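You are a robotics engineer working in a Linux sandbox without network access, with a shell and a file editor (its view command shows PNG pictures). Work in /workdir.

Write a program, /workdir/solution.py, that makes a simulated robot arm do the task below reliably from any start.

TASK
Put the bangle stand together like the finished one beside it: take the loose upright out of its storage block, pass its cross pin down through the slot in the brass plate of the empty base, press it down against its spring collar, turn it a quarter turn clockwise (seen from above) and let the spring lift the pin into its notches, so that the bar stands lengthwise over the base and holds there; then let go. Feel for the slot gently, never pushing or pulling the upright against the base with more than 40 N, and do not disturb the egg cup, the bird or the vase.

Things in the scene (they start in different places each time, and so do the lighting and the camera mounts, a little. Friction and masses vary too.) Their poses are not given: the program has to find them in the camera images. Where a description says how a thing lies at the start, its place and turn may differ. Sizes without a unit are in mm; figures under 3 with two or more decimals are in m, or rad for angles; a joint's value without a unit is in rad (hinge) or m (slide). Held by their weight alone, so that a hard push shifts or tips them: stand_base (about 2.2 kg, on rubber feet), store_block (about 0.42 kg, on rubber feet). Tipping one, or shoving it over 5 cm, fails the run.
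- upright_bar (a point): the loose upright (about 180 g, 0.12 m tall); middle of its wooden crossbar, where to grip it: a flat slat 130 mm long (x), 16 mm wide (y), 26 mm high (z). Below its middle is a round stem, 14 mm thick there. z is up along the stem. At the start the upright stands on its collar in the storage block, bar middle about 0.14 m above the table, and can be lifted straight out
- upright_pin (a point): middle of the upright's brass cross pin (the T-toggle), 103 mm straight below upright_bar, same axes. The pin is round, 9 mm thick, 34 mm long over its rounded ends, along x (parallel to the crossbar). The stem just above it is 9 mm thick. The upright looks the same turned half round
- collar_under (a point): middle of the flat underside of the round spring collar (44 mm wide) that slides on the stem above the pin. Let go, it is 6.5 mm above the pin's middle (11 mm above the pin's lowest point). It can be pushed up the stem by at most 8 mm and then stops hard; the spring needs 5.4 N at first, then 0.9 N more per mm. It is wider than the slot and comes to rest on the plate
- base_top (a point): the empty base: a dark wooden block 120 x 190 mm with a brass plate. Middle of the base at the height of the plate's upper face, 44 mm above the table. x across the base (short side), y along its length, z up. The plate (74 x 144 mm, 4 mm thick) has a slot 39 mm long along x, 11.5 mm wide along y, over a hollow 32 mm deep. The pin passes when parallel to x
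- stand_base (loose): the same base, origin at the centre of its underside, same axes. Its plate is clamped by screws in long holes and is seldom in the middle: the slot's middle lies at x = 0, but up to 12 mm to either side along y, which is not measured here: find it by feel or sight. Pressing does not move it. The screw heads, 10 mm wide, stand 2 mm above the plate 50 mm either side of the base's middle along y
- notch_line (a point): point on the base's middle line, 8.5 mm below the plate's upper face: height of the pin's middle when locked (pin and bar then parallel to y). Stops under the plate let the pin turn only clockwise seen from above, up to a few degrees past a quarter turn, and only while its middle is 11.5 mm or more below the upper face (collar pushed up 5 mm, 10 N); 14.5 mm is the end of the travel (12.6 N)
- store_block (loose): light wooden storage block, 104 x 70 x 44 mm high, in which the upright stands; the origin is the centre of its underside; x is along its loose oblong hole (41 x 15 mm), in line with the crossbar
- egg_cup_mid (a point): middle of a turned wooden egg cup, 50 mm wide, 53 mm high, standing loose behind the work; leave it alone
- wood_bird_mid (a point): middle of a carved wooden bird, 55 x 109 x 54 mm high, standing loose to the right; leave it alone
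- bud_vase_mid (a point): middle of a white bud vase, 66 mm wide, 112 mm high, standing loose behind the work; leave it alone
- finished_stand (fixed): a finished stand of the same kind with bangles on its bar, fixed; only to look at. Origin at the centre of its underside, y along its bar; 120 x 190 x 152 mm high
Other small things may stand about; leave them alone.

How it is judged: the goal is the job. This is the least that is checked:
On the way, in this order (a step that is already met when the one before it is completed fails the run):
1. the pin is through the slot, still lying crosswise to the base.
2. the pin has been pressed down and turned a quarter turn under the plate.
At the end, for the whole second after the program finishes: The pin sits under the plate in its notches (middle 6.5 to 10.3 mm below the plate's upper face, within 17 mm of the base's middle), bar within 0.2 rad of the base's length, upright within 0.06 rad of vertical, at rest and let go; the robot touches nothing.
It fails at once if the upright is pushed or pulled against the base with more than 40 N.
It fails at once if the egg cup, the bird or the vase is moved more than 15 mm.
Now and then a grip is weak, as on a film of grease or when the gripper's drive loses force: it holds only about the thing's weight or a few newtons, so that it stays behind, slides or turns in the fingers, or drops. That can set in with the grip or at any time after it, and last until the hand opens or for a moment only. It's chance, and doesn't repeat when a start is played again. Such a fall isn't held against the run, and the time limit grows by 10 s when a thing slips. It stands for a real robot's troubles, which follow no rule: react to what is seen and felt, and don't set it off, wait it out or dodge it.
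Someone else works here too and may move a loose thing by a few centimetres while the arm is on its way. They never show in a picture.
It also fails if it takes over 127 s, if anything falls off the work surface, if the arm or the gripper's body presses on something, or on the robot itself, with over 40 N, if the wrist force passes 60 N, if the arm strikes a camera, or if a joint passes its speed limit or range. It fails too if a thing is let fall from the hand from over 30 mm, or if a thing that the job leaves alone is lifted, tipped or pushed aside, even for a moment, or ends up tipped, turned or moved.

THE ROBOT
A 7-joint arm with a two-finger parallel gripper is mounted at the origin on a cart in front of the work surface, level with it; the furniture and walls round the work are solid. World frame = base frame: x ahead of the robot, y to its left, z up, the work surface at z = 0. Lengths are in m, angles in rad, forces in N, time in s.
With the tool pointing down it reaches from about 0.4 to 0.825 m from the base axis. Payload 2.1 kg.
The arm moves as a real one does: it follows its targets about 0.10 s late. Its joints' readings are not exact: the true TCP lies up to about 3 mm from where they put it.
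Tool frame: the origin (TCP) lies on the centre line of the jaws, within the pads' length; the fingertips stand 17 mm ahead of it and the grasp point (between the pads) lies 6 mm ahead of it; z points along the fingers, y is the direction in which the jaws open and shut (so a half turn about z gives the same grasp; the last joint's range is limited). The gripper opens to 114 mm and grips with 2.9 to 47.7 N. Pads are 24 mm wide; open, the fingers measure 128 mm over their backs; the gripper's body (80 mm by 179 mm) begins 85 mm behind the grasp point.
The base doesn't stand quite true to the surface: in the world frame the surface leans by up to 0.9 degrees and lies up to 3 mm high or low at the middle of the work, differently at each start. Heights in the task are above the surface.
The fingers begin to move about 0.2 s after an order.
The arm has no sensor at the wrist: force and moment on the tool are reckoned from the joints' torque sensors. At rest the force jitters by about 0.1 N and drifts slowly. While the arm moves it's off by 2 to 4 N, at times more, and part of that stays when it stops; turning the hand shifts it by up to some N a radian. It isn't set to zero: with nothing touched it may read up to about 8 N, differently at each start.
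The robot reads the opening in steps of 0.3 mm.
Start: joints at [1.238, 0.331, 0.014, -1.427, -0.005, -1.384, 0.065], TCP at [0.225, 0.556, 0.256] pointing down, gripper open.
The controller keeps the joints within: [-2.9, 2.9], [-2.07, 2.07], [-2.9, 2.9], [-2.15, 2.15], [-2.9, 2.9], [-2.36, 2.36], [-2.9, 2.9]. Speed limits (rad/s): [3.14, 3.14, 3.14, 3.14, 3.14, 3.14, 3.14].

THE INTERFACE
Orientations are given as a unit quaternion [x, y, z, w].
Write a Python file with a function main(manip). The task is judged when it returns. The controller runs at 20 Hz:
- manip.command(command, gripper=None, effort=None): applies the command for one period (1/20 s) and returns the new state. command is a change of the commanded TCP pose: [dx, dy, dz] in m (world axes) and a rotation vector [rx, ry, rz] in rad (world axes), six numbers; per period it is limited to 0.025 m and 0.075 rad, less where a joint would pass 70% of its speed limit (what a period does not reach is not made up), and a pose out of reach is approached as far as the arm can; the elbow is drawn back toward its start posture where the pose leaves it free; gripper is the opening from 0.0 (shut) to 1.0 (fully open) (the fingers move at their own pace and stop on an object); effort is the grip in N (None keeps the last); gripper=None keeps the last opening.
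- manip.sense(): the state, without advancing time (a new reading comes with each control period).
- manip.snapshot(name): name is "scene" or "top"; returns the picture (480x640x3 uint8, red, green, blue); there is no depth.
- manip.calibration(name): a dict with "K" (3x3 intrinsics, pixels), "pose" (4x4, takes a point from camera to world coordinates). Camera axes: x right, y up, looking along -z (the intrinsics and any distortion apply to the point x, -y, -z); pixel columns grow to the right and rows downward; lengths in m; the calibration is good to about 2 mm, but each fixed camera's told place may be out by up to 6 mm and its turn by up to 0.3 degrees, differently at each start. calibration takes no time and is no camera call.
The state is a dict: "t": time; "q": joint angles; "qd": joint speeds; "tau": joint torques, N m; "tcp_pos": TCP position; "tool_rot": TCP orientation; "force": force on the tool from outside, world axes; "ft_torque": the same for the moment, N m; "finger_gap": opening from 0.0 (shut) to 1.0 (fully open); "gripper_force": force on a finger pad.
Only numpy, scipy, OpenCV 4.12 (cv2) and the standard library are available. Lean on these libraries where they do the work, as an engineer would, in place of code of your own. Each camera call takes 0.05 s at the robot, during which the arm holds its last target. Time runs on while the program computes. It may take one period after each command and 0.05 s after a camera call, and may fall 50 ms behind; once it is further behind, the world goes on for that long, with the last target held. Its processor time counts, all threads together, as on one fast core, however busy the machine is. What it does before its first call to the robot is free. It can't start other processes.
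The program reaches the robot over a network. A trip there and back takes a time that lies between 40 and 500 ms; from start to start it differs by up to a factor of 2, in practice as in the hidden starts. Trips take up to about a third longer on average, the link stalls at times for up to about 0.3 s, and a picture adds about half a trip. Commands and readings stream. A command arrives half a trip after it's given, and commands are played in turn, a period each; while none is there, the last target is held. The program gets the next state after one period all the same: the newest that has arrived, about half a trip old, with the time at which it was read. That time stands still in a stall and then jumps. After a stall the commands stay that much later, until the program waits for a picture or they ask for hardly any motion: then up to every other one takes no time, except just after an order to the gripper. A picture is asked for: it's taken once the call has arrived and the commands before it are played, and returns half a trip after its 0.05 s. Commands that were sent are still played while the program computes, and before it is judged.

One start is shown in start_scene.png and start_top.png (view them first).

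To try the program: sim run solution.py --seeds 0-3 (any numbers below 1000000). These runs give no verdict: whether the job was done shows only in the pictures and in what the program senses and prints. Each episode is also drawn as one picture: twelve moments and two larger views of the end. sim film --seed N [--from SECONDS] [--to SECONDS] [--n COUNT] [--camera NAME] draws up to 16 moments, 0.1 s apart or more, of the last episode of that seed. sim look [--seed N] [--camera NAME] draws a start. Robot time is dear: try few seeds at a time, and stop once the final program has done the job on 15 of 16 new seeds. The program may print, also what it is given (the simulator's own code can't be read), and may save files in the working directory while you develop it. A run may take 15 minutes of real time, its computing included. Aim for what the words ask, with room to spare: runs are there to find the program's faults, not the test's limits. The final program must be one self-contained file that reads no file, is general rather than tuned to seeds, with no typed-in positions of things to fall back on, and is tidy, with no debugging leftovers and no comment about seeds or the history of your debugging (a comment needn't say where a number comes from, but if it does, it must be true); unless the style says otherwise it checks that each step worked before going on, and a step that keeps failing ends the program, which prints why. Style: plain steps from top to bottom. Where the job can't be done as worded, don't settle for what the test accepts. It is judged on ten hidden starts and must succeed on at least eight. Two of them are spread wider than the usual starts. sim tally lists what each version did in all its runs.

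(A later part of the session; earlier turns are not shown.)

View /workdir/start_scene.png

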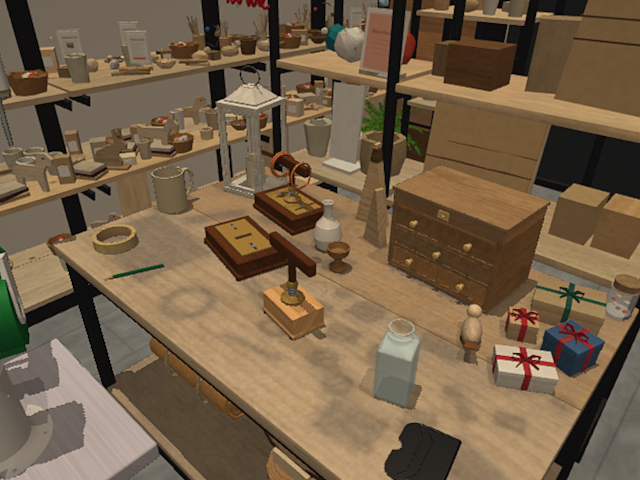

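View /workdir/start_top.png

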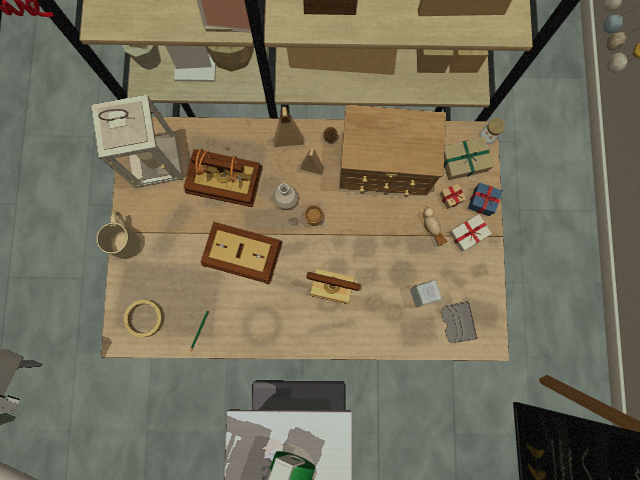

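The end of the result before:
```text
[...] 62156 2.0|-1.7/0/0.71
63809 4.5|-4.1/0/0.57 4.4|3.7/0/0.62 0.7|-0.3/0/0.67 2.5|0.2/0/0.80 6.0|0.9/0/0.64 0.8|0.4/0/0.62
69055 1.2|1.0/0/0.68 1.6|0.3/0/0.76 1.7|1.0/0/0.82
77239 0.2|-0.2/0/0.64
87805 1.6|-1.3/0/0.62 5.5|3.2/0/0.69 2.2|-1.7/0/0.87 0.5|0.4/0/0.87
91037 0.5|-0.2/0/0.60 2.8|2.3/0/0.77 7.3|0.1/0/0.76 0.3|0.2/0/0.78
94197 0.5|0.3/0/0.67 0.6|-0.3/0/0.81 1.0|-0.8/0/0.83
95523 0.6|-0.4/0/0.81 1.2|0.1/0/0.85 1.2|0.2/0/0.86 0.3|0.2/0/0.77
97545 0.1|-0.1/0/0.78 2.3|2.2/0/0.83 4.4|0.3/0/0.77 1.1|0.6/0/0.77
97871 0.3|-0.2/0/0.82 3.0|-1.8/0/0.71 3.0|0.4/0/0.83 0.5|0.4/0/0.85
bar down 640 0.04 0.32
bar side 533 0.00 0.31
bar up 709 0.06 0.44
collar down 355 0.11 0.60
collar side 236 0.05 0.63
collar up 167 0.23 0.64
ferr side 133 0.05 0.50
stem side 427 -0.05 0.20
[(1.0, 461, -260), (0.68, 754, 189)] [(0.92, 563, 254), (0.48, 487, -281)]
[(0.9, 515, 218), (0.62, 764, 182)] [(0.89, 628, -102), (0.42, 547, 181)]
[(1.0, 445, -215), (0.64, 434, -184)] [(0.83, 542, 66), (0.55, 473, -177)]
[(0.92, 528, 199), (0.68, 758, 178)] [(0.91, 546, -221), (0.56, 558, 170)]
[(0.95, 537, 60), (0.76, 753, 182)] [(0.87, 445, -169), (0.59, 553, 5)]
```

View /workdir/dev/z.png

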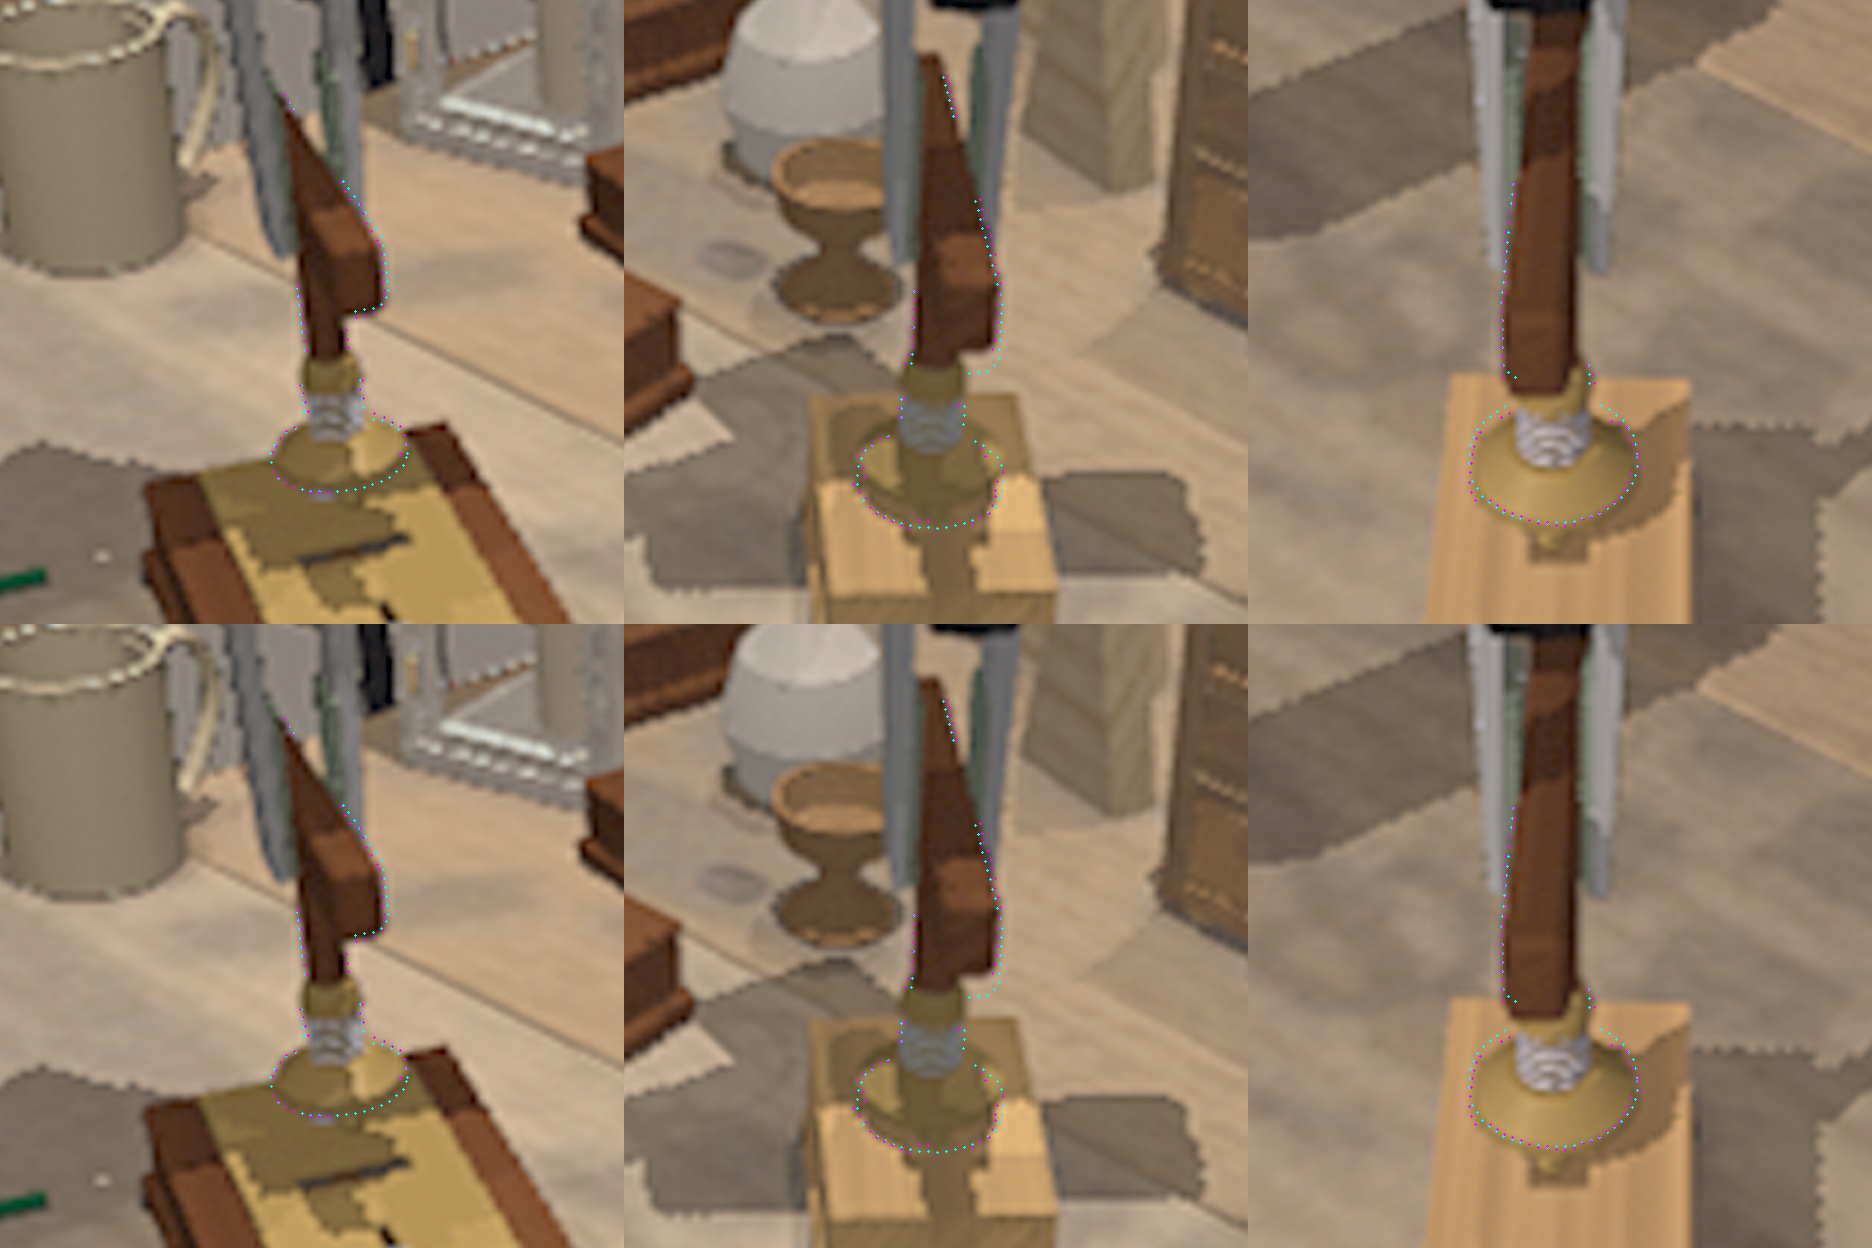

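```bash
cd /workdir && cat -n solution.py
```

```bash
cd /workdir && cat dev/t13.py dev/t14.py dev/wrap.py; ls dev; sim tally
```

```text
     1	"""Put the bangle stand together: take the upright, pass its pin through the slot, press, turn, let go.
     2	
     3	Poses are 4x4 matrices; units are m, rad, N and s. The upright's pose is that of its bar's middle, the
     4	plate's pose that of its slot's middle. The order of the steps is in assemble(), at the end.
     5	"""
     6	import cv2
     7	import numpy as np
     8	from scipy.linalg import null_space
     9	from scipy.ndimage import map_coordinates
    10	from scipy.optimize import least_squares
    11	from scipy.spatial.transform import Rotation
    12	
    13	PLATE_Z = 0.044             # top of the plate, and of the storage block, above the table
    14	COLLAR_DROP = 0.0965        # bar's middle down to the collar's underside
    15	PIN_DROP = 0.1075           # bar's middle down to the pin's lowest point
    16	BAR_Z = PLATE_Z + COLLAR_DROP
    17	BAR_WIDTH = 0.016
    18	COLLAR_RADIUS = 0.022
    19	NOTCH_RISE = 0.007          # from the spring's hard stop up into the notches, with 1 mm for give
    20	CARRY_Z = PIN_DROP + 0.130  # takes the pin over the vase
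    21	HOVER = 0.025               # pin above the plate while aiming
    22	
    23	PERIOD = 0.05
    24	MAX_GAP = 0.114
    25	MIN_REACH = 0.41
    26	MID_REACH = np.array([0.55, 0.0, 0.0])
    27	GRIP_FORCE = 45.0
    28	PINCH_FORCE = 3.0           # tilts the upright, but cannot shove its block
    29	FEEL_FORCE = 6.0            # the pin has met the plate
    30	PRESS_FORCE = 16.0          # the spring is pressed home
    31	BUMP_FORCE = 20.0           # a move has run into something, or caught on it
    32	CLEAR, FAINT = 0.48, 0.3    # qualities of a fit: sure, and good only where the thing was expected
    33	TRIES = 4
    34	UP = np.array([0.0, 0.0, 1.0])
    35	
    36	
    37	class Failure(Exception):
    38	    """A step keeps failing, so the program ends."""
    39	
    40	
    41	class Dropped(Failure):
    42	    """The upright is no longer between the fingers."""
    43	
    44	
    45	# ---------------------------------------------------------------- poses and shapes
    46	
    47	def pose_of(pos=(0, 0, 0), rotvec=(0, 0, 0)):
    48	    pose = np.eye(4)
    49	    pose[:3, :3] = cv2.Rodrigues(np.array(rotvec, float))[0]
    50	    pose[:3, 3] = pos
    51	    return pose
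    52	
    53	
    54	def level(pos, yaw):
    55	    return pose_of(pos, yaw * UP)
    56	
    57	
    58	def moved(pose, shift=(0, 0, 0), rotvec=(0, 0, 0)):
    59	    """The pose shifted, and turned about its own origin, in world axes."""
    60	    result = pose_of(rotvec=rotvec) @ pose
    61	    result[:3, 3] = pose[:3, 3] + shift
    62	    return result
    63	
    64	
    65	def at_z(pose, z):
    66	    return moved(pose, (z - pose[2, 3]) * UP)
    67	
    68	
    69	def turned(pose, degrees):
    70	    return [moved(pose, rotvec=angle * UP) for angle in np.radians(degrees)]
    71	
    72	
    73	def difference(goal, start):
    74	    """The shift and the rotation vector that take start to goal."""
    75	    turn = Rotation.from_matrix(goal[:3, :3] @ start[:3, :3].T)
    76	    return np.r_[goal[:3, 3] - start[:3, 3], turn.as_rotvec()]
    77	
    78	
    79	def apply(pose, points):
    80	    return points @ pose[:3, :3].T + pose[:3, 3]
    81	
    82	
    83	def yaw_of(pose):
    84	    return np.arctan2(pose[1, 0], pose[0, 0])
    85	
    86	
    87	def bearing_of(pose):
    88	    return np.arctan2(pose[1, 3], pose[0, 3])
    89	
    90	
    91	def wound_yaw(pose):
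    92	    """The yaw within half a turn of the arm's bearing, as the last joint's range has it."""
    93	    return bearing_of(pose) + (yaw_of(pose) - bearing_of(pose) + np.pi) % (2 * np.pi) - np.pi
    94	
    95	
    96	def wrist_friendly(pose, lead):
    97	    """The pose or its half turn, whichever has its yaw nearer to `lead` past the arm's bearing."""
    98	    return max(turned(pose, [0, 180]), key=lambda p: np.cos(yaw_of(p) - bearing_of(p) - lead))
    99	
   100	
   101	def box(x, y, z0, z1):
   102	    return np.array([[i * x / 2, j * y / 2, z] for i in (-1, 1) for j in (-1, 1) for z in (z0, z1)])
   103	
   104	
   105	def cylinder(width, z0, z1):
   106	    angles = np.linspace(0, 2 * np.pi, 20, endpoint=False)
   107	    return np.array([[width / 2 * np.cos(a), width / 2 * np.sin(a), z] for a in angles for z in (z0, z1)])
   108	
   109	
   110	# A model is a list of convex parts, from the top down, each with the way it stands out from its surround.
   111	DARKER, YELLOWER, ANYHOW = 1, -1, 0
   112	ROUNDED_BAR = np.vstack([box(0.130, 0.010, -0.010, 0.010), box(0.125, 0.016, -0.0097, 0.0097),
   113	                         box(0.125, 0.0095, -0.013, 0.013)])
   114	UPRIGHT = [(ROUNDED_BAR, DARKER),
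   115	           (cylinder(0.0138, -0.064, -0.013), DARKER),          # stem
   116	           (cylinder(0.019, -0.090, -0.064), ANYHOW),           # ferrule and spring
   117	           (cylinder(0.0445, -COLLAR_DROP, -0.0925), ANYHOW)]   # collar
   118	PLATE = [(box(0.074, 0.144, -0.004, 0), YELLOWER)]
   119	SLOT = [(box(0.039, 0.0115, 0, 0), DARKER)]
   120	
   121	
   122	# ---------------------------------------------------------------- seeing
   123	
   124	class Camera:
   125	    def __init__(self, manip, name):
   126	        calibration = manip.calibration(name)
   127	        self.name, self.K = name, np.array(calibration["K"])
   128	        self.axes, self.eye = np.array(calibration["pose"])[:3, :3], np.array(calibration["pose"])[:3, 3]
   129	
   130	    def project(self, points):
   131	        p = ((points - self.eye) @ self.axes * [1, -1, -1]) @ self.K.T
   132	        return p[..., :2] / p[..., 2:]
   133	
   134	    def ray(self, pixel):
   135	        direction = self.axes @ (np.linalg.solve(self.K, [*pixel, 1]) * [1, -1, -1])
   136	        return direction / np.linalg.norm(direction)
   137	
   138	    def at_height(self, pixel, z):
   139	        ray = self.ray(pixel)
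   140	        return self.eye + ray * (z - self.eye[2]) / ray[2]
   141	
   142	    def sight(self, point):
   143	        return (point - self.eye) / np.linalg.norm(point - self.eye)
   144	
   145	    def range(self, points):
   146	        """Distances from the camera as seen from above."""
   147	        return np.linalg.norm((points - self.eye)[:, :2], axis=1)
   148	
   149	    def across(self, point):
   150	        """The matrix that keeps, of a shift at this point, the part that the camera can see."""
   151	        return np.eye(3) - np.outer(self.sight(point), self.sight(point))
   152	
   153	
   154	class View:
   155	    """One picture, in which models are searched for and fitted by their outlines."""
   156	
   157	    def __init__(self, camera, image):
   158	        self.camera, self.hidden = camera, []
   159	        rgb = image.astype(np.float32) + 4
   160	        self.green = rgb[..., 1]
   161	        self.yellow = 128 * (self.green / rgb[..., 0]) ** 2
   162	        # The dark wood is both darker and redder than what lies round it; shadows are only darker.
   163	        redness = np.clip(np.log(rgb[..., 0] / self.green), 0.2, 0.7)
   164	        tone = cv2.GaussianBlur(0.5 * np.log(self.green) - 2 * redness, (0, 0), 1.2)
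   165	        slope = np.dstack(np.gradient(tone)[::-1])
   166	        self.slope = slope / (np.linalg.norm(slope, axis=2, keepdims=True) + 0.08)
   167	
   168	    def hull(self, corners):
   169	        """A convex part's outline: its corners' order, its sides' lengths and outward normals, and a
   170	        function that tells which pixels lie clear of it."""
   171	        px = self.camera.project(corners)
   172	        order = cv2.convexHull(np.float32(px), returnPoints=False)[:, 0]
   173	        sides = np.roll(px[order], -1, axis=0) - px[order]
   174	        lengths = np.linalg.norm(sides, axis=1)
   175	        normals = sides[:, ::-1] * [1, -1] / lengths[:, None]
   176	        return order, lengths, normals, lambda q: (q @ normals.T - (px[order] * normals).sum(1)).max(1) > 1.5
   177	
   178	    def hide(self, pose, parts):
   179	        """Take no notice of what lies behind these convex parts."""
   180	        for corners in (apply(pose, part) for part in parts):
   181	            self.hidden.append((self.hull(corners)[3], self.camera.range(corners).min()))
   182	
   183	    def outline(self, model, pose):
   184	        """Points of the visible outline (in the model's frame), their outward normals and contrasts."""
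   185	        hulls = [self.hull(apply(pose, corners)) for corners, _ in model]
   186	        found = []
   187	        for i, (corners, contrast) in enumerate(model):
   188	            order, lengths, normals, _ = hulls[i]
   189	            ends = np.cumsum(lengths)
   190	            along = np.arange(0.5, ends[-1], 1.5)
   191	            side = np.searchsorted(ends, along)
   192	            back = ((ends[side] - along) / lengths[side])[:, None]
   193	            points = back * corners[order][side] + (1 - back) * corners[np.roll(order, -1)][side]
   194	            placed = apply(pose, points)
   195	            px, keep = self.camera.project(placed), np.ones(len(points), bool)
   196	            for j, (*_, clear) in enumerate(hulls):
   197	                # The topmost part stays in sight against all but its like; the others lose what overlaps.
   198	                if j != i and (i > 0 or model[j][1] == contrast):
   199	                    keep &= clear(px)
   200	            for clear, nearest in self.hidden:
   201	                keep &= clear(px) | (self.camera.range(placed) < nearest)
   202	            found.append((points[keep], normals[side][keep], np.full(keep.sum(), contrast)))
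   203	        return [np.concatenate(column) for column in zip(*found)]
   204	
   205	    def search(self, model, poses, reach, count=1):
   206	        """Slide each pose's outline up to `reach` pixels over the picture; return the best matches."""
   207	        half = 90
   208	        centre = self.camera.project(poses[0][:3, 3])
   209	        size = 2 * (half + reach) + 1
   210	        shift = np.float32([[1, 0, size // 2 - centre[0]], [0, 1, size // 2 - centre[1]]])
   211	        area = cv2.warpAffine(self.slope, shift, (size, size))
   212	        scores = []
   213	        for pose in poses:
   214	            points, normals, contrasts = self.outline(model, pose)
   215	            px = np.round(self.camera.project(apply(pose, points)) - centre).astype(int)
   216	            px = np.clip(px + half, 0, 2 * half)
   217	            template = np.zeros((2 * half + 1, 2 * half + 1, 2), np.float32)
   218	            np.add.at(template, (px[:, 1], px[:, 0]), normals * contrasts[:, None])
   219	            scores.append(cv2.matchTemplate(area, template, cv2.TM_CCORR) / max(np.abs(contrasts).sum(), 1))
   220	        best, which = np.max(scores, axis=0), np.argmax(scores, axis=0)
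   221	        matches = []
   222	        for _ in range(count):
   223	            column, row = cv2.minMaxLoc(best)[3]
   224	            pose = poses[which[row, column]].copy()
   225	            pose[:3, 3] = self.camera.at_height(centre + [column - reach, row - reach], pose[2, 3])
   226	            matches.append(pose)
   227	            cv2.circle(best, (column, row), 8, -1, -1)
   228	        return matches
   229	
   230	    def edges(self, model, pose, reach):
   231	        """The outline's points that have an edge within `reach` pixels, their normals, those edges,
   232	        and the number of points tried."""
   233	        points, normals, contrasts = self.outline(model, pose)
   234	        px = self.camera.project(apply(pose, points))
   235	        t = np.arange(-reach - 1, reach + 1.01, 0.25)
   236	        lines = px[:, None] + t[:, None] * normals[:, None]
   237	        green, yellow = (map_coordinates(channel, [lines[..., 1], lines[..., 0]], order=1, mode="nearest")
   238	                         for channel in (self.green, self.yellow))
   239	        profile = np.where(contrasts[:, None] == YELLOWER, yellow, green)
   240	        step, t = profile[:, 8:] - profile[:, :-8], t[4:-4]
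   241	        step = np.where(contrasts[:, None] == ANYHOW, np.abs(step), step * contrasts[:, None])
   242	        rows, peak = np.arange(len(px)), (step * np.exp(-0.3 * (t / reach) ** 2)).argmax(axis=1)
   243	        height = step[rows, peak]
   244	        weights = np.clip(step - 0.6 * height[:, None], 0, None) * (np.abs(t - t[peak, None]) <= 1.25) + 1e-9
   245	        edge = px + normals * (weights @ t / weights.sum(axis=1))[:, None]
   246	        good = (height > np.maximum(5, 0.13 * profile[rows, peak + 4])) & (peak > 0) & (peak < len(t) - 1)
   247	        return points[good], normals[good], edge[good], len(px)
   248	
   249	    def fit(self, model, place, spread):
   250	        """Fit x, expected within `spread` of zero, so that the model at the pose place(x) lies on the
   251	        edges. Returns x and the fit's quality: the share of the outline that found its edge."""
   252	        x = np.zeros(len(spread))
   253	        for reach in (4, 3, 2, 1.5):
   254	            points, normals, edge, tried = self.edges(model, place(x), reach)
   255	
   256	            def errors(x):
   257	                misses = (self.camera.project(apply(place(x), points)) - edge) * normals
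   258	                return np.r_[x / spread, misses.sum(axis=1)]
   259	
   260	            result = least_squares(errors, x, loss="cauchy", f_scale=reach / 4, x_scale=spread, max_nfev=8)
   261	            x = result.x
   262	        return x, np.sum(np.abs(result.fun[len(x):]) < 0.7) / max(tried, 1)
   263	
   264	    def refine(self, model, pose):
   265	        """Fit place and yaw at the pose's height. Returns the pose and the quality."""
   266	        def place(x):
   267	            return moved(pose, [x[0], x[1], 0], x[2] * UP)
   268	
   269	        x, quality = self.fit(model, place, [0.02, 0.02, 0.3])
   270	        return place(x), quality
   271	
   272	    def track(self, model, pose, reach=40, degrees=range(-30, 31, 6)):
   273	        """Find a thing again that may have been moved. Returns its pose and the quality."""
   274	        guesses = self.search(model, turned(pose, degrees), reach, count=3) + self.search(model, [pose], 5)
   275	        near = [guess for guess in guesses if np.linalg.norm(guess[:3, 3] - pose[:3, 3]) < 0.08]
   276	        return believe(self.refine(model, pose), [self.refine(model, guess) for guess in near])
   277	
   278	    def held(self, upright):
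   279	        """How the held upright differs from this expected pose: its shift across the line of sight,
   280	        its swing about the jaws' axis, and the quality."""
   281	        sight = self.camera.sight(upright[:3, 3])
   282	        sideways = null_space([sight])
   283	
   284	        def swung(angle):
   285	            return upright @ pose_of(rotvec=[0, angle, 0])
   286	
   287	        def fit_from(start):
   288	            swing = difference(start, upright)[3:] @ upright[:3, 1]
< truncated lines 289-473 >
...        top, scene = robot.look(robot.top), robot.look(robot.scene)
   474	        found = plate or Sighting(top, scene, PLATE, PLATE_Z, SLOT)
   475	        loose = Sighting(top, scene, UPRIGHT, BAR_Z)
   476	        if found.quality > 0.75 and loose.quality > 0.62:
   477	            return found, loose
   478	    raise Failure("the empty base is not to be seen" if found.quality <= 0.75 else
   479	                  "the upright is not to be seen standing anywhere")
   480	
   481	
   482	def reach_for(robot, bar):
   483	    """Bring the open fingers round the bar, looking on the way down in case it has been moved."""
   484	    for height in (0.05, 0.0):
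   485	        for _ in range(TRIES):
   486	            robot.move(moved(bar, height * UP), 0.12)
   487	            seen, quality = robot.look(robot.scene).track(UPRIGHT, bar)
   488	            change = np.abs(difference(seen, bar))
   489	            if quality > CLEAR and (change[:2].max() > 0.003 or change[5] > 0.08):
   490	                robot.report(f"the upright has moved {1000 * np.hypot(*change[:2]):.0f} mm")
   491	                bar = seen
   492	            elif quality > FAINT:
   493	                break
   494	        else:
   495	            raise Failure("lost sight of the upright while reaching for it")
   496	    return bar
   497	
   498	
   499	def centre_on(robot, bar):
   500	    """Pinch the bar lightly, see how far the jaws have made it lean on its collar, and take that back."""
   501	    def pulled(aside, slide=0.0):
   502	        foot = [0, slide, abs(aside - slide) * COLLAR_RADIUS / COLLAR_DROP - COLLAR_DROP]
   503	        return bar @ pose_of(foot, [(slide - aside) / COLLAR_DROP, 0, 0]) @ pose_of(COLLAR_DROP * UP)
   504	
   505	    robot.fingers(0, PINCH_FORCE)
   506	    view = robot.look(robot.scene)
   507	    starts = (0.0, -0.005, 0.005, -0.01, 0.01)
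   508	    fits = [view.fit(UPRIGHT, lambda x: pulled(start + x[0], x[1]), [0.005, 0.001]) for start in starts]
   509	    quality, aside = max((quality, start + x[0]) for start, (x, quality) in zip(starts, fits))
   510	    if quality > FAINT and abs(aside) > 0.0015:
   511	        robot.scene.eye -= aside * bar[:3, 1]
   512	        bar = moved(bar, -aside * bar[:3, 1])
   513	        robot.move(bar, 0.03)
   514	    return bar
   515	
   516	
   517	def take(robot, bar):
   518	    """Grip the bar and see that the upright comes along when lifted, its pin still in the block.
   519	    Returns the shift at which the camera saw it in the hand, and the bar's direction then."""
   520	    robot.move(at_z(bar, CARRY_Z))
   521	    for _ in range(TRIES):
   522	        bar = centre_on(robot, reach_for(robot, bar))
   523	        if robot.close():
   524	            before, _, quality = robot.look(robot.scene).held(robot.upright)
   525	            robot.glide(moved(bar, 0.008 * UP), 0.03)
   526	            robot.settle()
   527	            after, swing, _ = robot.look(robot.scene).held(robot.upright)
   528	            slipped = quality > FAINT and (before[2] - after[2] > 0.003 or abs(swing) > 0.12)
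   529	            if robot.holds_firmly() and not slipped:
   530	                robot.report("holding the upright")
   531	                return before if quality > FAINT else np.zeros(3), robot.hand[:3, 0]
   532	            robot.glide(bar, 0.03)
   533	        robot.report("the grip did not hold; gripping again")
   534	        robot.fingers(MAX_GAP)
   535	    raise Failure("could not get a firm grip on the bar")
   536	
   537	
   538	def hover_over(slot):
   539	    return moved(slot, (PIN_DROP + HOVER) * UP)
   540	
   541	
   542	def carry(robot, goal):
   543	    """Take the upright up out of the block, over everything on the table and down to goal."""
   544	    robot.glide(at_z(robot.target, CARRY_Z), 0.15)
   545	    robot.glide(at_z(goal, CARRY_Z))
   546	    robot.move(goal, 0.15)
   547	
   548	
   549	def see_clearly(robot):
   550	    """Look at the hovering upright; raise it if it is lost against dark wood behind.
   551	    Returns the view and the upright's shift in it."""
   552	    for good_enough in (0.58, 0.55, 0.5, 0.4):
   553	        view = robot.look(robot.scene)
   554	        shift, _, quality = view.held(robot.upright)
   555	        if quality > good_enough:
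   556	            return view, shift
   557	        robot.move(moved(robot.target @ robot.grip, 0.03 * UP), 0.1)
   558	    raise Failure("the upright is not to be made out in the hand")
   559	
   560	
   561	def gauge(robot, loose, slot, shift_in_block, axis_in_block):
   562	    """Look at the upright before and after the quarter turn that lines it up with the slot. That tells
   563	    where along the bar it is held, and with that each camera's error against the arm."""
   564	    (_, first), first_axis = see_clearly(robot), robot.hand[:3, 0]
   565	    robot.move(hover_over(slot))
   566	    view, second = see_clearly(robot)
   567	    sideways = np.cross(robot.scene.sight(robot.hand[:3, 3]), UP)
   568	    lever = sideways @ (robot.hand[:3, 0] - first_axis)
   569	    along = np.clip(sideways @ (second - first) * lever / (lever ** 2 + 0.01), -0.012, 0.012)
   570	    robot.grip = pose_of([along, 0, 0])
   571	
   572	    stood = robot.scene.at_height(loose.pixels[1], BAR_Z)
   573	    robot.scene.eye -= shift_in_block - along * robot.scene.across(stood) @ axis_in_block
   574	    loose.agree_on(robot.scene.at_height(loose.pixels[1], BAR_Z))
   575	    robot.scene.eye -= check_grip(robot, view, 0.006)
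   576	    return view
   577	
   578	
   579	def check_grip(robot, view, slight=0.004):
   580	    """Compare the upright with where the hand should be holding it. A clear difference is a slip and
   581	    goes into the grip; a slight shift is the camera's, and is returned."""
   582	    shift, swing, quality = view.held(robot.upright)
   583	    if quality < CLEAR:
   584	        return np.zeros(3)
   585	    if abs(swing) > 0.04:
   586	        robot.grip = robot.grip @ pose_of(rotvec=[0, swing, 0])
   587	        robot.report(f"the upright has swung {np.degrees(swing):.0f} degrees in the fingers")
   588	    if np.linalg.norm(shift) < slight:
   589	        return shift
   590	    axes = robot.scene.across(robot.hand[:3, 3]) @ robot.hand[:3, [0, 2]]
   591	    along, up = np.linalg.solve(axes.T @ axes + np.diag([0.1, 0]), axes.T @ shift)
   592	    robot.grip = moved(robot.grip, [along, 0, up])
   593	    robot.report(f"the upright has slid {1000 * np.hypot(along, up):.0f} mm in the fingers")
   594	    return np.zeros(3)
   595	
   596	
   597	def aim(robot, slot, view):
   598	    """Find the slot where it is now, from a view with the upright hovering over the base."""
   599	    for _ in range(TRIES):
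   600	        view.hide(robot.upright, [corners for corners, _ in UPRIGHT])
   601	        seen, quality = view.track(PLATE, slot)
   602	        if quality > CLEAR:
   603	            change = np.abs(difference(seen, slot))
   604	            if change[:2].max() > 0.008:
   605	                robot.report(f"the base has moved {1000 * np.hypot(*change[:2]):.0f} mm")
   606	            # Unless the base has been turned, the view from above gave the better yaw.
   607	            return seen if change[5] > 0.025 else level(seen[:3, 3], yaw_of(slot))
   608	        robot.move(moved(robot.target @ robot.grip, 0.02 * UP), 0.1)
   609	        view = robot.look(robot.scene)
   610	    raise Failure("lost sight of the base's plate")
   611	
   612	
   613	def pin_depth(robot, slot):
   614	    """How far the pin's lowest point is below the plate's upper face."""
   615	    return slot[2, 3] - apply(robot.upright, -PIN_DROP * UP)[2]
   616	
   617	
   618	def slide_to_slot(robot, direction):
   619	    """Slide the pin lightly to and fro over the plate, and follow it down once it begins to sink.
   620	    The arm gives under the drag, so each stroke aims further than it goes."""
   621	    landed = robot.upright[:3, 3]
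   622	    middle = at_z(robot.target @ robot.grip, landed[2] - 0.0015)
   623	    robot.glide(middle, 0.02)
   624	
   625	    def sinking():
   626	        return robot.upright[2, 3] < landed[2] - 0.0008
   627	
   628	    for way in (direction, -direction):
   629	        robot.glide(moved(middle, 0.02 * way), 0.007,
   630	                    stop=lambda: sinking() or (robot.upright[:3, 3] - landed) @ way > 0.008)
   631	        here = moved(middle, (robot.upright[:3, 3] - middle[:3, 3]) * [1, 1, 0])
   632	        if sinking():
   633	            robot.glide(at_z(here, landed[2] - 0.005), 0.1)
   634	            break
   635	        robot.glide(here, 0.1)
   636	    robot.wait(0.5)
   637	
   638	
   639	def insert(robot, slot, view):
   640	    """Feel the pin down into the slot. Returns the slot's pose and the force read with nothing touched."""
   641	    # The picture leaves most doubt along the camera's line of sight, so that is searched first.
   642	    sight = robot.scene.sight(slot[:3, 3]) * [1, 1, 0]
   643	    for direction in (sight / np.linalg.norm(sight), slot[:3, 1], slot[:3, 0]):
   644	        slot = aim(robot, slot, view)
   645	        robot.glide(moved(slot, (PIN_DROP + 0.008) * UP), 0.08)
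   646	        robot.settle()
   647	        zero = robot.wait(0.2)
   648	        if robot.feel_down(0.0135, FEEL_FORCE, zero):
   649	            robot.wait(0.5)
   650	            depth = pin_depth(robot, slot)
   651	            if depth < 0.006:
   652	                robot.report("the pin met the plate; feeling for the slot")
   653	                slot = moved(slot, -np.clip(depth, -0.006, 0.004) * UP)
   654	                slide_to_slot(robot, direction)
   655	                robot.feel_down(0.006 - pin_depth(robot, slot), 1.5 * FEEL_FORCE, zero)
   656	        check_grip(robot, robot.look(robot.scene))
   657	        if pin_depth(robot, slot) > 0.005:
   658	            robot.report("the pin is through the slot")
   659	            return level([*apply(robot.upright, -PIN_DROP * UP)[:2], slot[2, 3]], yaw_of(slot)), zero
   660	        robot.glide(moved(robot.upright, HOVER * UP), 0.05)
   661	        robot.move(hover_over(slot), 0.05)
   662	        view, _ = see_clearly(robot)
   663	        check_grip(robot, view)
   664	    raise Failure("could not find the slot")
   665	
   666	
   667	def press_and_turn(robot, slot, zero):
   668	    """Press the spring home, turn clockwise until the bar is lengthwise, and follow the spring up.
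   669	    Returns what went wrong, if anything."""
   670	    if not robot.feel_down(0.025 - pin_depth(robot, slot), PRESS_FORCE, zero, 0.005):
   671	        return "the bar slid in the fingers under the spring's push"
   672	    robot.wait(0.6)
   673	    if pin_depth(robot, slot) < 0.013:
   674	        return "the upright did not go down far enough"
   675	    bottom = robot.upright[2, 3]
   676	    pressed = robot.target @ robot.grip
   677	    pressed = at_z(pressed, max(pressed[2, 3], bottom - 0.003))     # the arm is springy: this keeps it home
   678	    robot.glide(pressed, 0.02)
   679	
   680	    twist = robot.state["tau"][6]
   681	    locked = level(pressed[:3, 3], yaw_of(slot) - np.pi / 2)
   682	    if not robot.glide(locked, turn_rate=0.6,
   683	                       stop=lambda: abs(robot.state["tau"][6] - twist) > 1.8 or not robot.holds_firmly()):
   684	        robot.glide(robot.upright, 0.02)
   685	        return "the turn jammed or the grip gave way"
   686	    robot.wait(0.8)
   687	
   688	    robot.glide(at_z(locked, bottom + NOTCH_RISE), 0.008)
   689	    robot.wait(0.8)
   690	    rise = robot.upright[2, 3] - bottom
   691	    robot.report(f"pressed and turned; the spring lifted the pin {1000 * rise:.1f} mm")
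   692	    return None if rise > 0.004 else "the pin did not rise into the notches"
   693	
   694	
   695	def lock(robot, slot, zero):
   696	    """Lock the pin, let go and look at the result; grip afresh whenever that has not worked."""
   697	    standing = slot[:3, 3] + (COLLAR_DROP - 0.002) * UP
   698	    for _ in range(TRIES + 1):
   699	        trouble = "the upright is not held firmly" if robot.grip is None else press_and_turn(robot, slot, zero)
   700	        robot.fingers(0.06)
   701	        yaw = yaw_of(robot.hand)
   702	        robot.move(level(standing + 0.06 * UP, yaw), 0.1)
   703	        seen, quality = robot.look(robot.scene).track(UPRIGHT, level(standing, yaw), 8, range(-24, 97, 6))
   704	        if quality < FAINT:
   705	            seen = level(standing, yaw)
   706	            robot.report("the upright is hard to make out; going by feel")
   707	        askew = np.arcsin(abs(np.cos(yaw_of(seen) - yaw_of(slot))))
   708	        if trouble is None and askew < 0.1:
   709	            robot.report(f"done: locked and let go, the bar {np.degrees(askew):.1f} degrees off the base's length")
   710	            return
   711	        robot.report(f"{trouble or 'the bar is not lengthwise'}; gripping again")
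   712	        robot.glide(level(standing + 0.06 * UP, yaw_of(seen)))
   713	        robot.move(level(standing, yaw_of(seen)), 0.1)
   714	        zero = robot.wait(0.2)
   715	        robot.close()
   716	    raise Failure("could not lock the pin in its notches")
   717	
   718	
   719	def withdraw(robot):
   720	    """Go back to where the arm hides nothing."""
   721	    robot.glide(at_z(robot.target, robot.park[2, 3]))
   722	    robot.fingers(MAX_GAP)
   723	    robot.move(robot.park)
   724	
   725	
   726	def assemble(robot):
   727	    plate, loose = survey(robot)
   728	    for _ in range(TRIES):
   729	        bar = at_z(loose.pose(), BAR_Z)
   730	        loose.agree_on(bar[:3, 3])
   731	        slot = wrist_friendly(plate.pose(), 0.6)
   732	        if np.linalg.norm(bar[:2, 3] - slot[:2, 3]) < 0.05:      # it has dropped into the slot
   733	            slot, zero = level([*bar[:2, 3], PLATE_Z], yaw_of(slot)), None
   734	            robot.move(at_z(slot, CARRY_Z))
   735	            break
   736	        try:
   737	            seen_in_block = take(robot, wrist_friendly(bar, 0.9))
   738	            carry(robot, wrist_friendly(moved(hover_over(slot), rotvec=np.pi / 2 * UP), 0.9))
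   739	            view = gauge(robot, loose, slot, *seen_in_block)
   740	            slot, zero = insert(robot, level(plate.pose(trust=0.2)[:3, 3], yaw_of(slot)), view)
   741	            break
   742	        except Dropped as why:
   743	            robot.report(f"{why}; looking for it")
   744	            withdraw(robot)
   745	            plate, loose = survey(robot, plate)
   746	    else:
   747	        raise Failure("the upright keeps slipping out of the fingers")
   748	    lock(robot, slot, zero)
   749	
   750	
   751	def main(manip):
   752	    robot = Robot(manip)
   753	    try:
   754	        assemble(robot)
   755	    except Failure as why:
   756	        robot.report(f"stopped: {why}")
```

```text
exec(open('dev/dbg.py').read())
import glob
R={}
for f in sorted(glob.glob('data/log_*.pk')):
    key=f[-8:-3]; r=Robot(Replay(key)); L=Sighting(getview(r,0),getview(r,1),UPRIGHT,BAR_Z); L.agree_on(at_z(L.pose(),BAR_Z)[:3,3]); out=[]; prev=None
    v=getview(r,1); pose,q=v.refine(UPRIGHT,at_z(L.pose(),BAR_Z)); P,N,E,n=v.edges(UPRIGHT,pose,2)
    for p,nn,x in zip(P,N,((E-v.camera.project(apply(pose,P)))*N).sum(1)):
        R.setdefault(('bar' if p[2]>-.0135 else 'stem' if p[2]>-.0641 and np.hypot(p[0],p[1])<.008 else 'ferr' if p[2]>-.0905 else 'collar')+(' down' if nn[1]>.6 else ' up' if nn[1]<-.6 else ' side'),[]).append(x)
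    for i in range(4,len(r.manip.pics)):
        v=getview(r,i)
        if not .015<r.gap<0.0163 or r.state['gripper_force']<20: continue
        o,sw,q=v.held(r.hand)
        if prev is not None: out.append('%.1f|%.1f/%.0f/%.2f'%(np.linalg.norm(o-prev)*1e3,(o-prev)[2]*1e3,sw*57.3,q))
        prev=o
    print(key,*out)
for k in sorted(R): print(k,len(R[k]),'%.2f %.2f'%(np.median(R[k]),np.std(R[k])))
exec(open('dev/dbg.py').read())
ims=[]
for key,i in (('87805',6),('50250',5),('28770',6)):
    r=Robot(Replay(key)); L=Sighting(getview(r,0),getview(r,1),UPRIGHT,BAR_Z); L.agree_on(at_z(L.pose(),BAR_Z)[:3,3])
    v=getview(r,i); o,sw,q=v.held(r.hand)
    B=believe; believe=lambda e,o:(print([(np.round(a*1e3,1),round(b*57.3,1),round(c,2)) for a,b,c in [e]+o]),e)[1]; o2,sw2,q2=v.held(r.hand); believe=B
    for o,sw in ((o,sw),(o2,sw2)): ims.append(draw(v,[(UPRIGHT,moved(r.hand@pose_of(rotvec=[0,sw,0]),o))],r.hand[:3,3]-0.04*UP,6,52))
grid(ims[::2]+ims[1::2],3)

_main = main
def main(manip):
    import pickle
    class Proxy:
        log=[]; pics=[]; cmd=np.zeros(6)
        def command(s,c,gripper=None,effort=None):
            st=manip.command(c,gripper,effort); s.cmd=s.cmd+c; s.log.append(dict(st,cmd=s.cmd)); return st
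        def sense(s): return manip.sense()
        def calibration(s,n): return manip.calibration(n)
        def snapshot(s,n):
            im=manip.snapshot(n); s.pics.append((n,im,manip.sense())); return im
    p=Proxy(); cal={n:manip.calibration(n) for n in('top','scene')}
    key='%05d'%int(abs(cal['top']['pose'][0,3])*1e7%1e5)
    print('log',key)
    try: _main(p)
    finally: pickle.dump((p.log,p.pics,cal),open('/workdir/data/log_%s.pk'%key,'wb'))
dbg.py
drop.py
drop_block.py
drop_slot.py
err_a.py
err_b.py
exp1.py
grab.py
inject.py
kin.py
m_scene.png
m_top.png
mkerr.py
mont.py
out.txt
p1.py
p2.py
p3.py
red.py
show.py
t1.py
t10.py
t11.py
t12.py
t13.py
t14.py
t2.py
t3.py
t4.py
t5.py
t6.py
t7.py
t8.py
t9.py
try.py
vis.py
wrap.py
z.png
zoom.py
versions 1-9: 48 runs
version 10, dev/err_a.py: 2 runs, on seeds 3,16; peak wrist force 21 N, highest fall 0 mm, largest shift of a thing to be left alone 5 mm
version 11, dev/err_b.py: 2 runs, on seeds 17-18; peak wrist force 20 N, highest fall 0 mm, largest shift of a thing to be left alone 9 mm
version 12, dev/err_b.py: 1 runs, on seeds 17; peak wrist force 18 N, highest fall 0 mm, largest shift of a thing to be left alone 0 mm
version 13, dev/err_a.py: 1 runs, on seeds 19; peak wrist force 18 N, highest fall 0 mm, largest shift of a thing to be left alone 0 mm
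version 14, dev/err_a.py: 1 runs, on seeds 19; peak wrist force 20 N, highest fall 0 mm, largest shift of a thing to be left alone 0 mm
version 15, dev/err_b.py: 1 runs, on seeds 20; peak wrist force 17 N, highest fall 0 mm, largest shift of a thing to be left alone 0 mm
version 16, dev/drop_slot.py: 1 runs, on seeds 21; peak wrist force 4 N, highest fall 77 mm, largest shift of a thing to be left alone 2 mm
version 17, dev/drop_block.py: 1 runs, on seeds 22; peak wrist force 12 N, highest fall 10 mm, largest shift of a thing to be left alone 0 mm
version 18, dev/try.py: 1 runs, on seeds 21; peak wrist force 42 N, highest fall 0 mm, largest shift of a thing to be left alone 0 mm
version 19, solution.py: 1 runs, on seeds 21; peak wrist force 20 N, highest fall 0 mm, largest shift of a thing to be left alone 0 mm
version 20, solution.py: 8 runs, on seeds 200-207; peak wrist force 21 N, highest fall 0 mm, largest shift of a thing to be left alone 2 mm
version 21, dev/try.py: 1 runs, on seeds 205; peak wrist force 3 N, highest fall 0 mm, largest shift of a thing to be left alone 1 mm
The program as it stands hasn't run.
```

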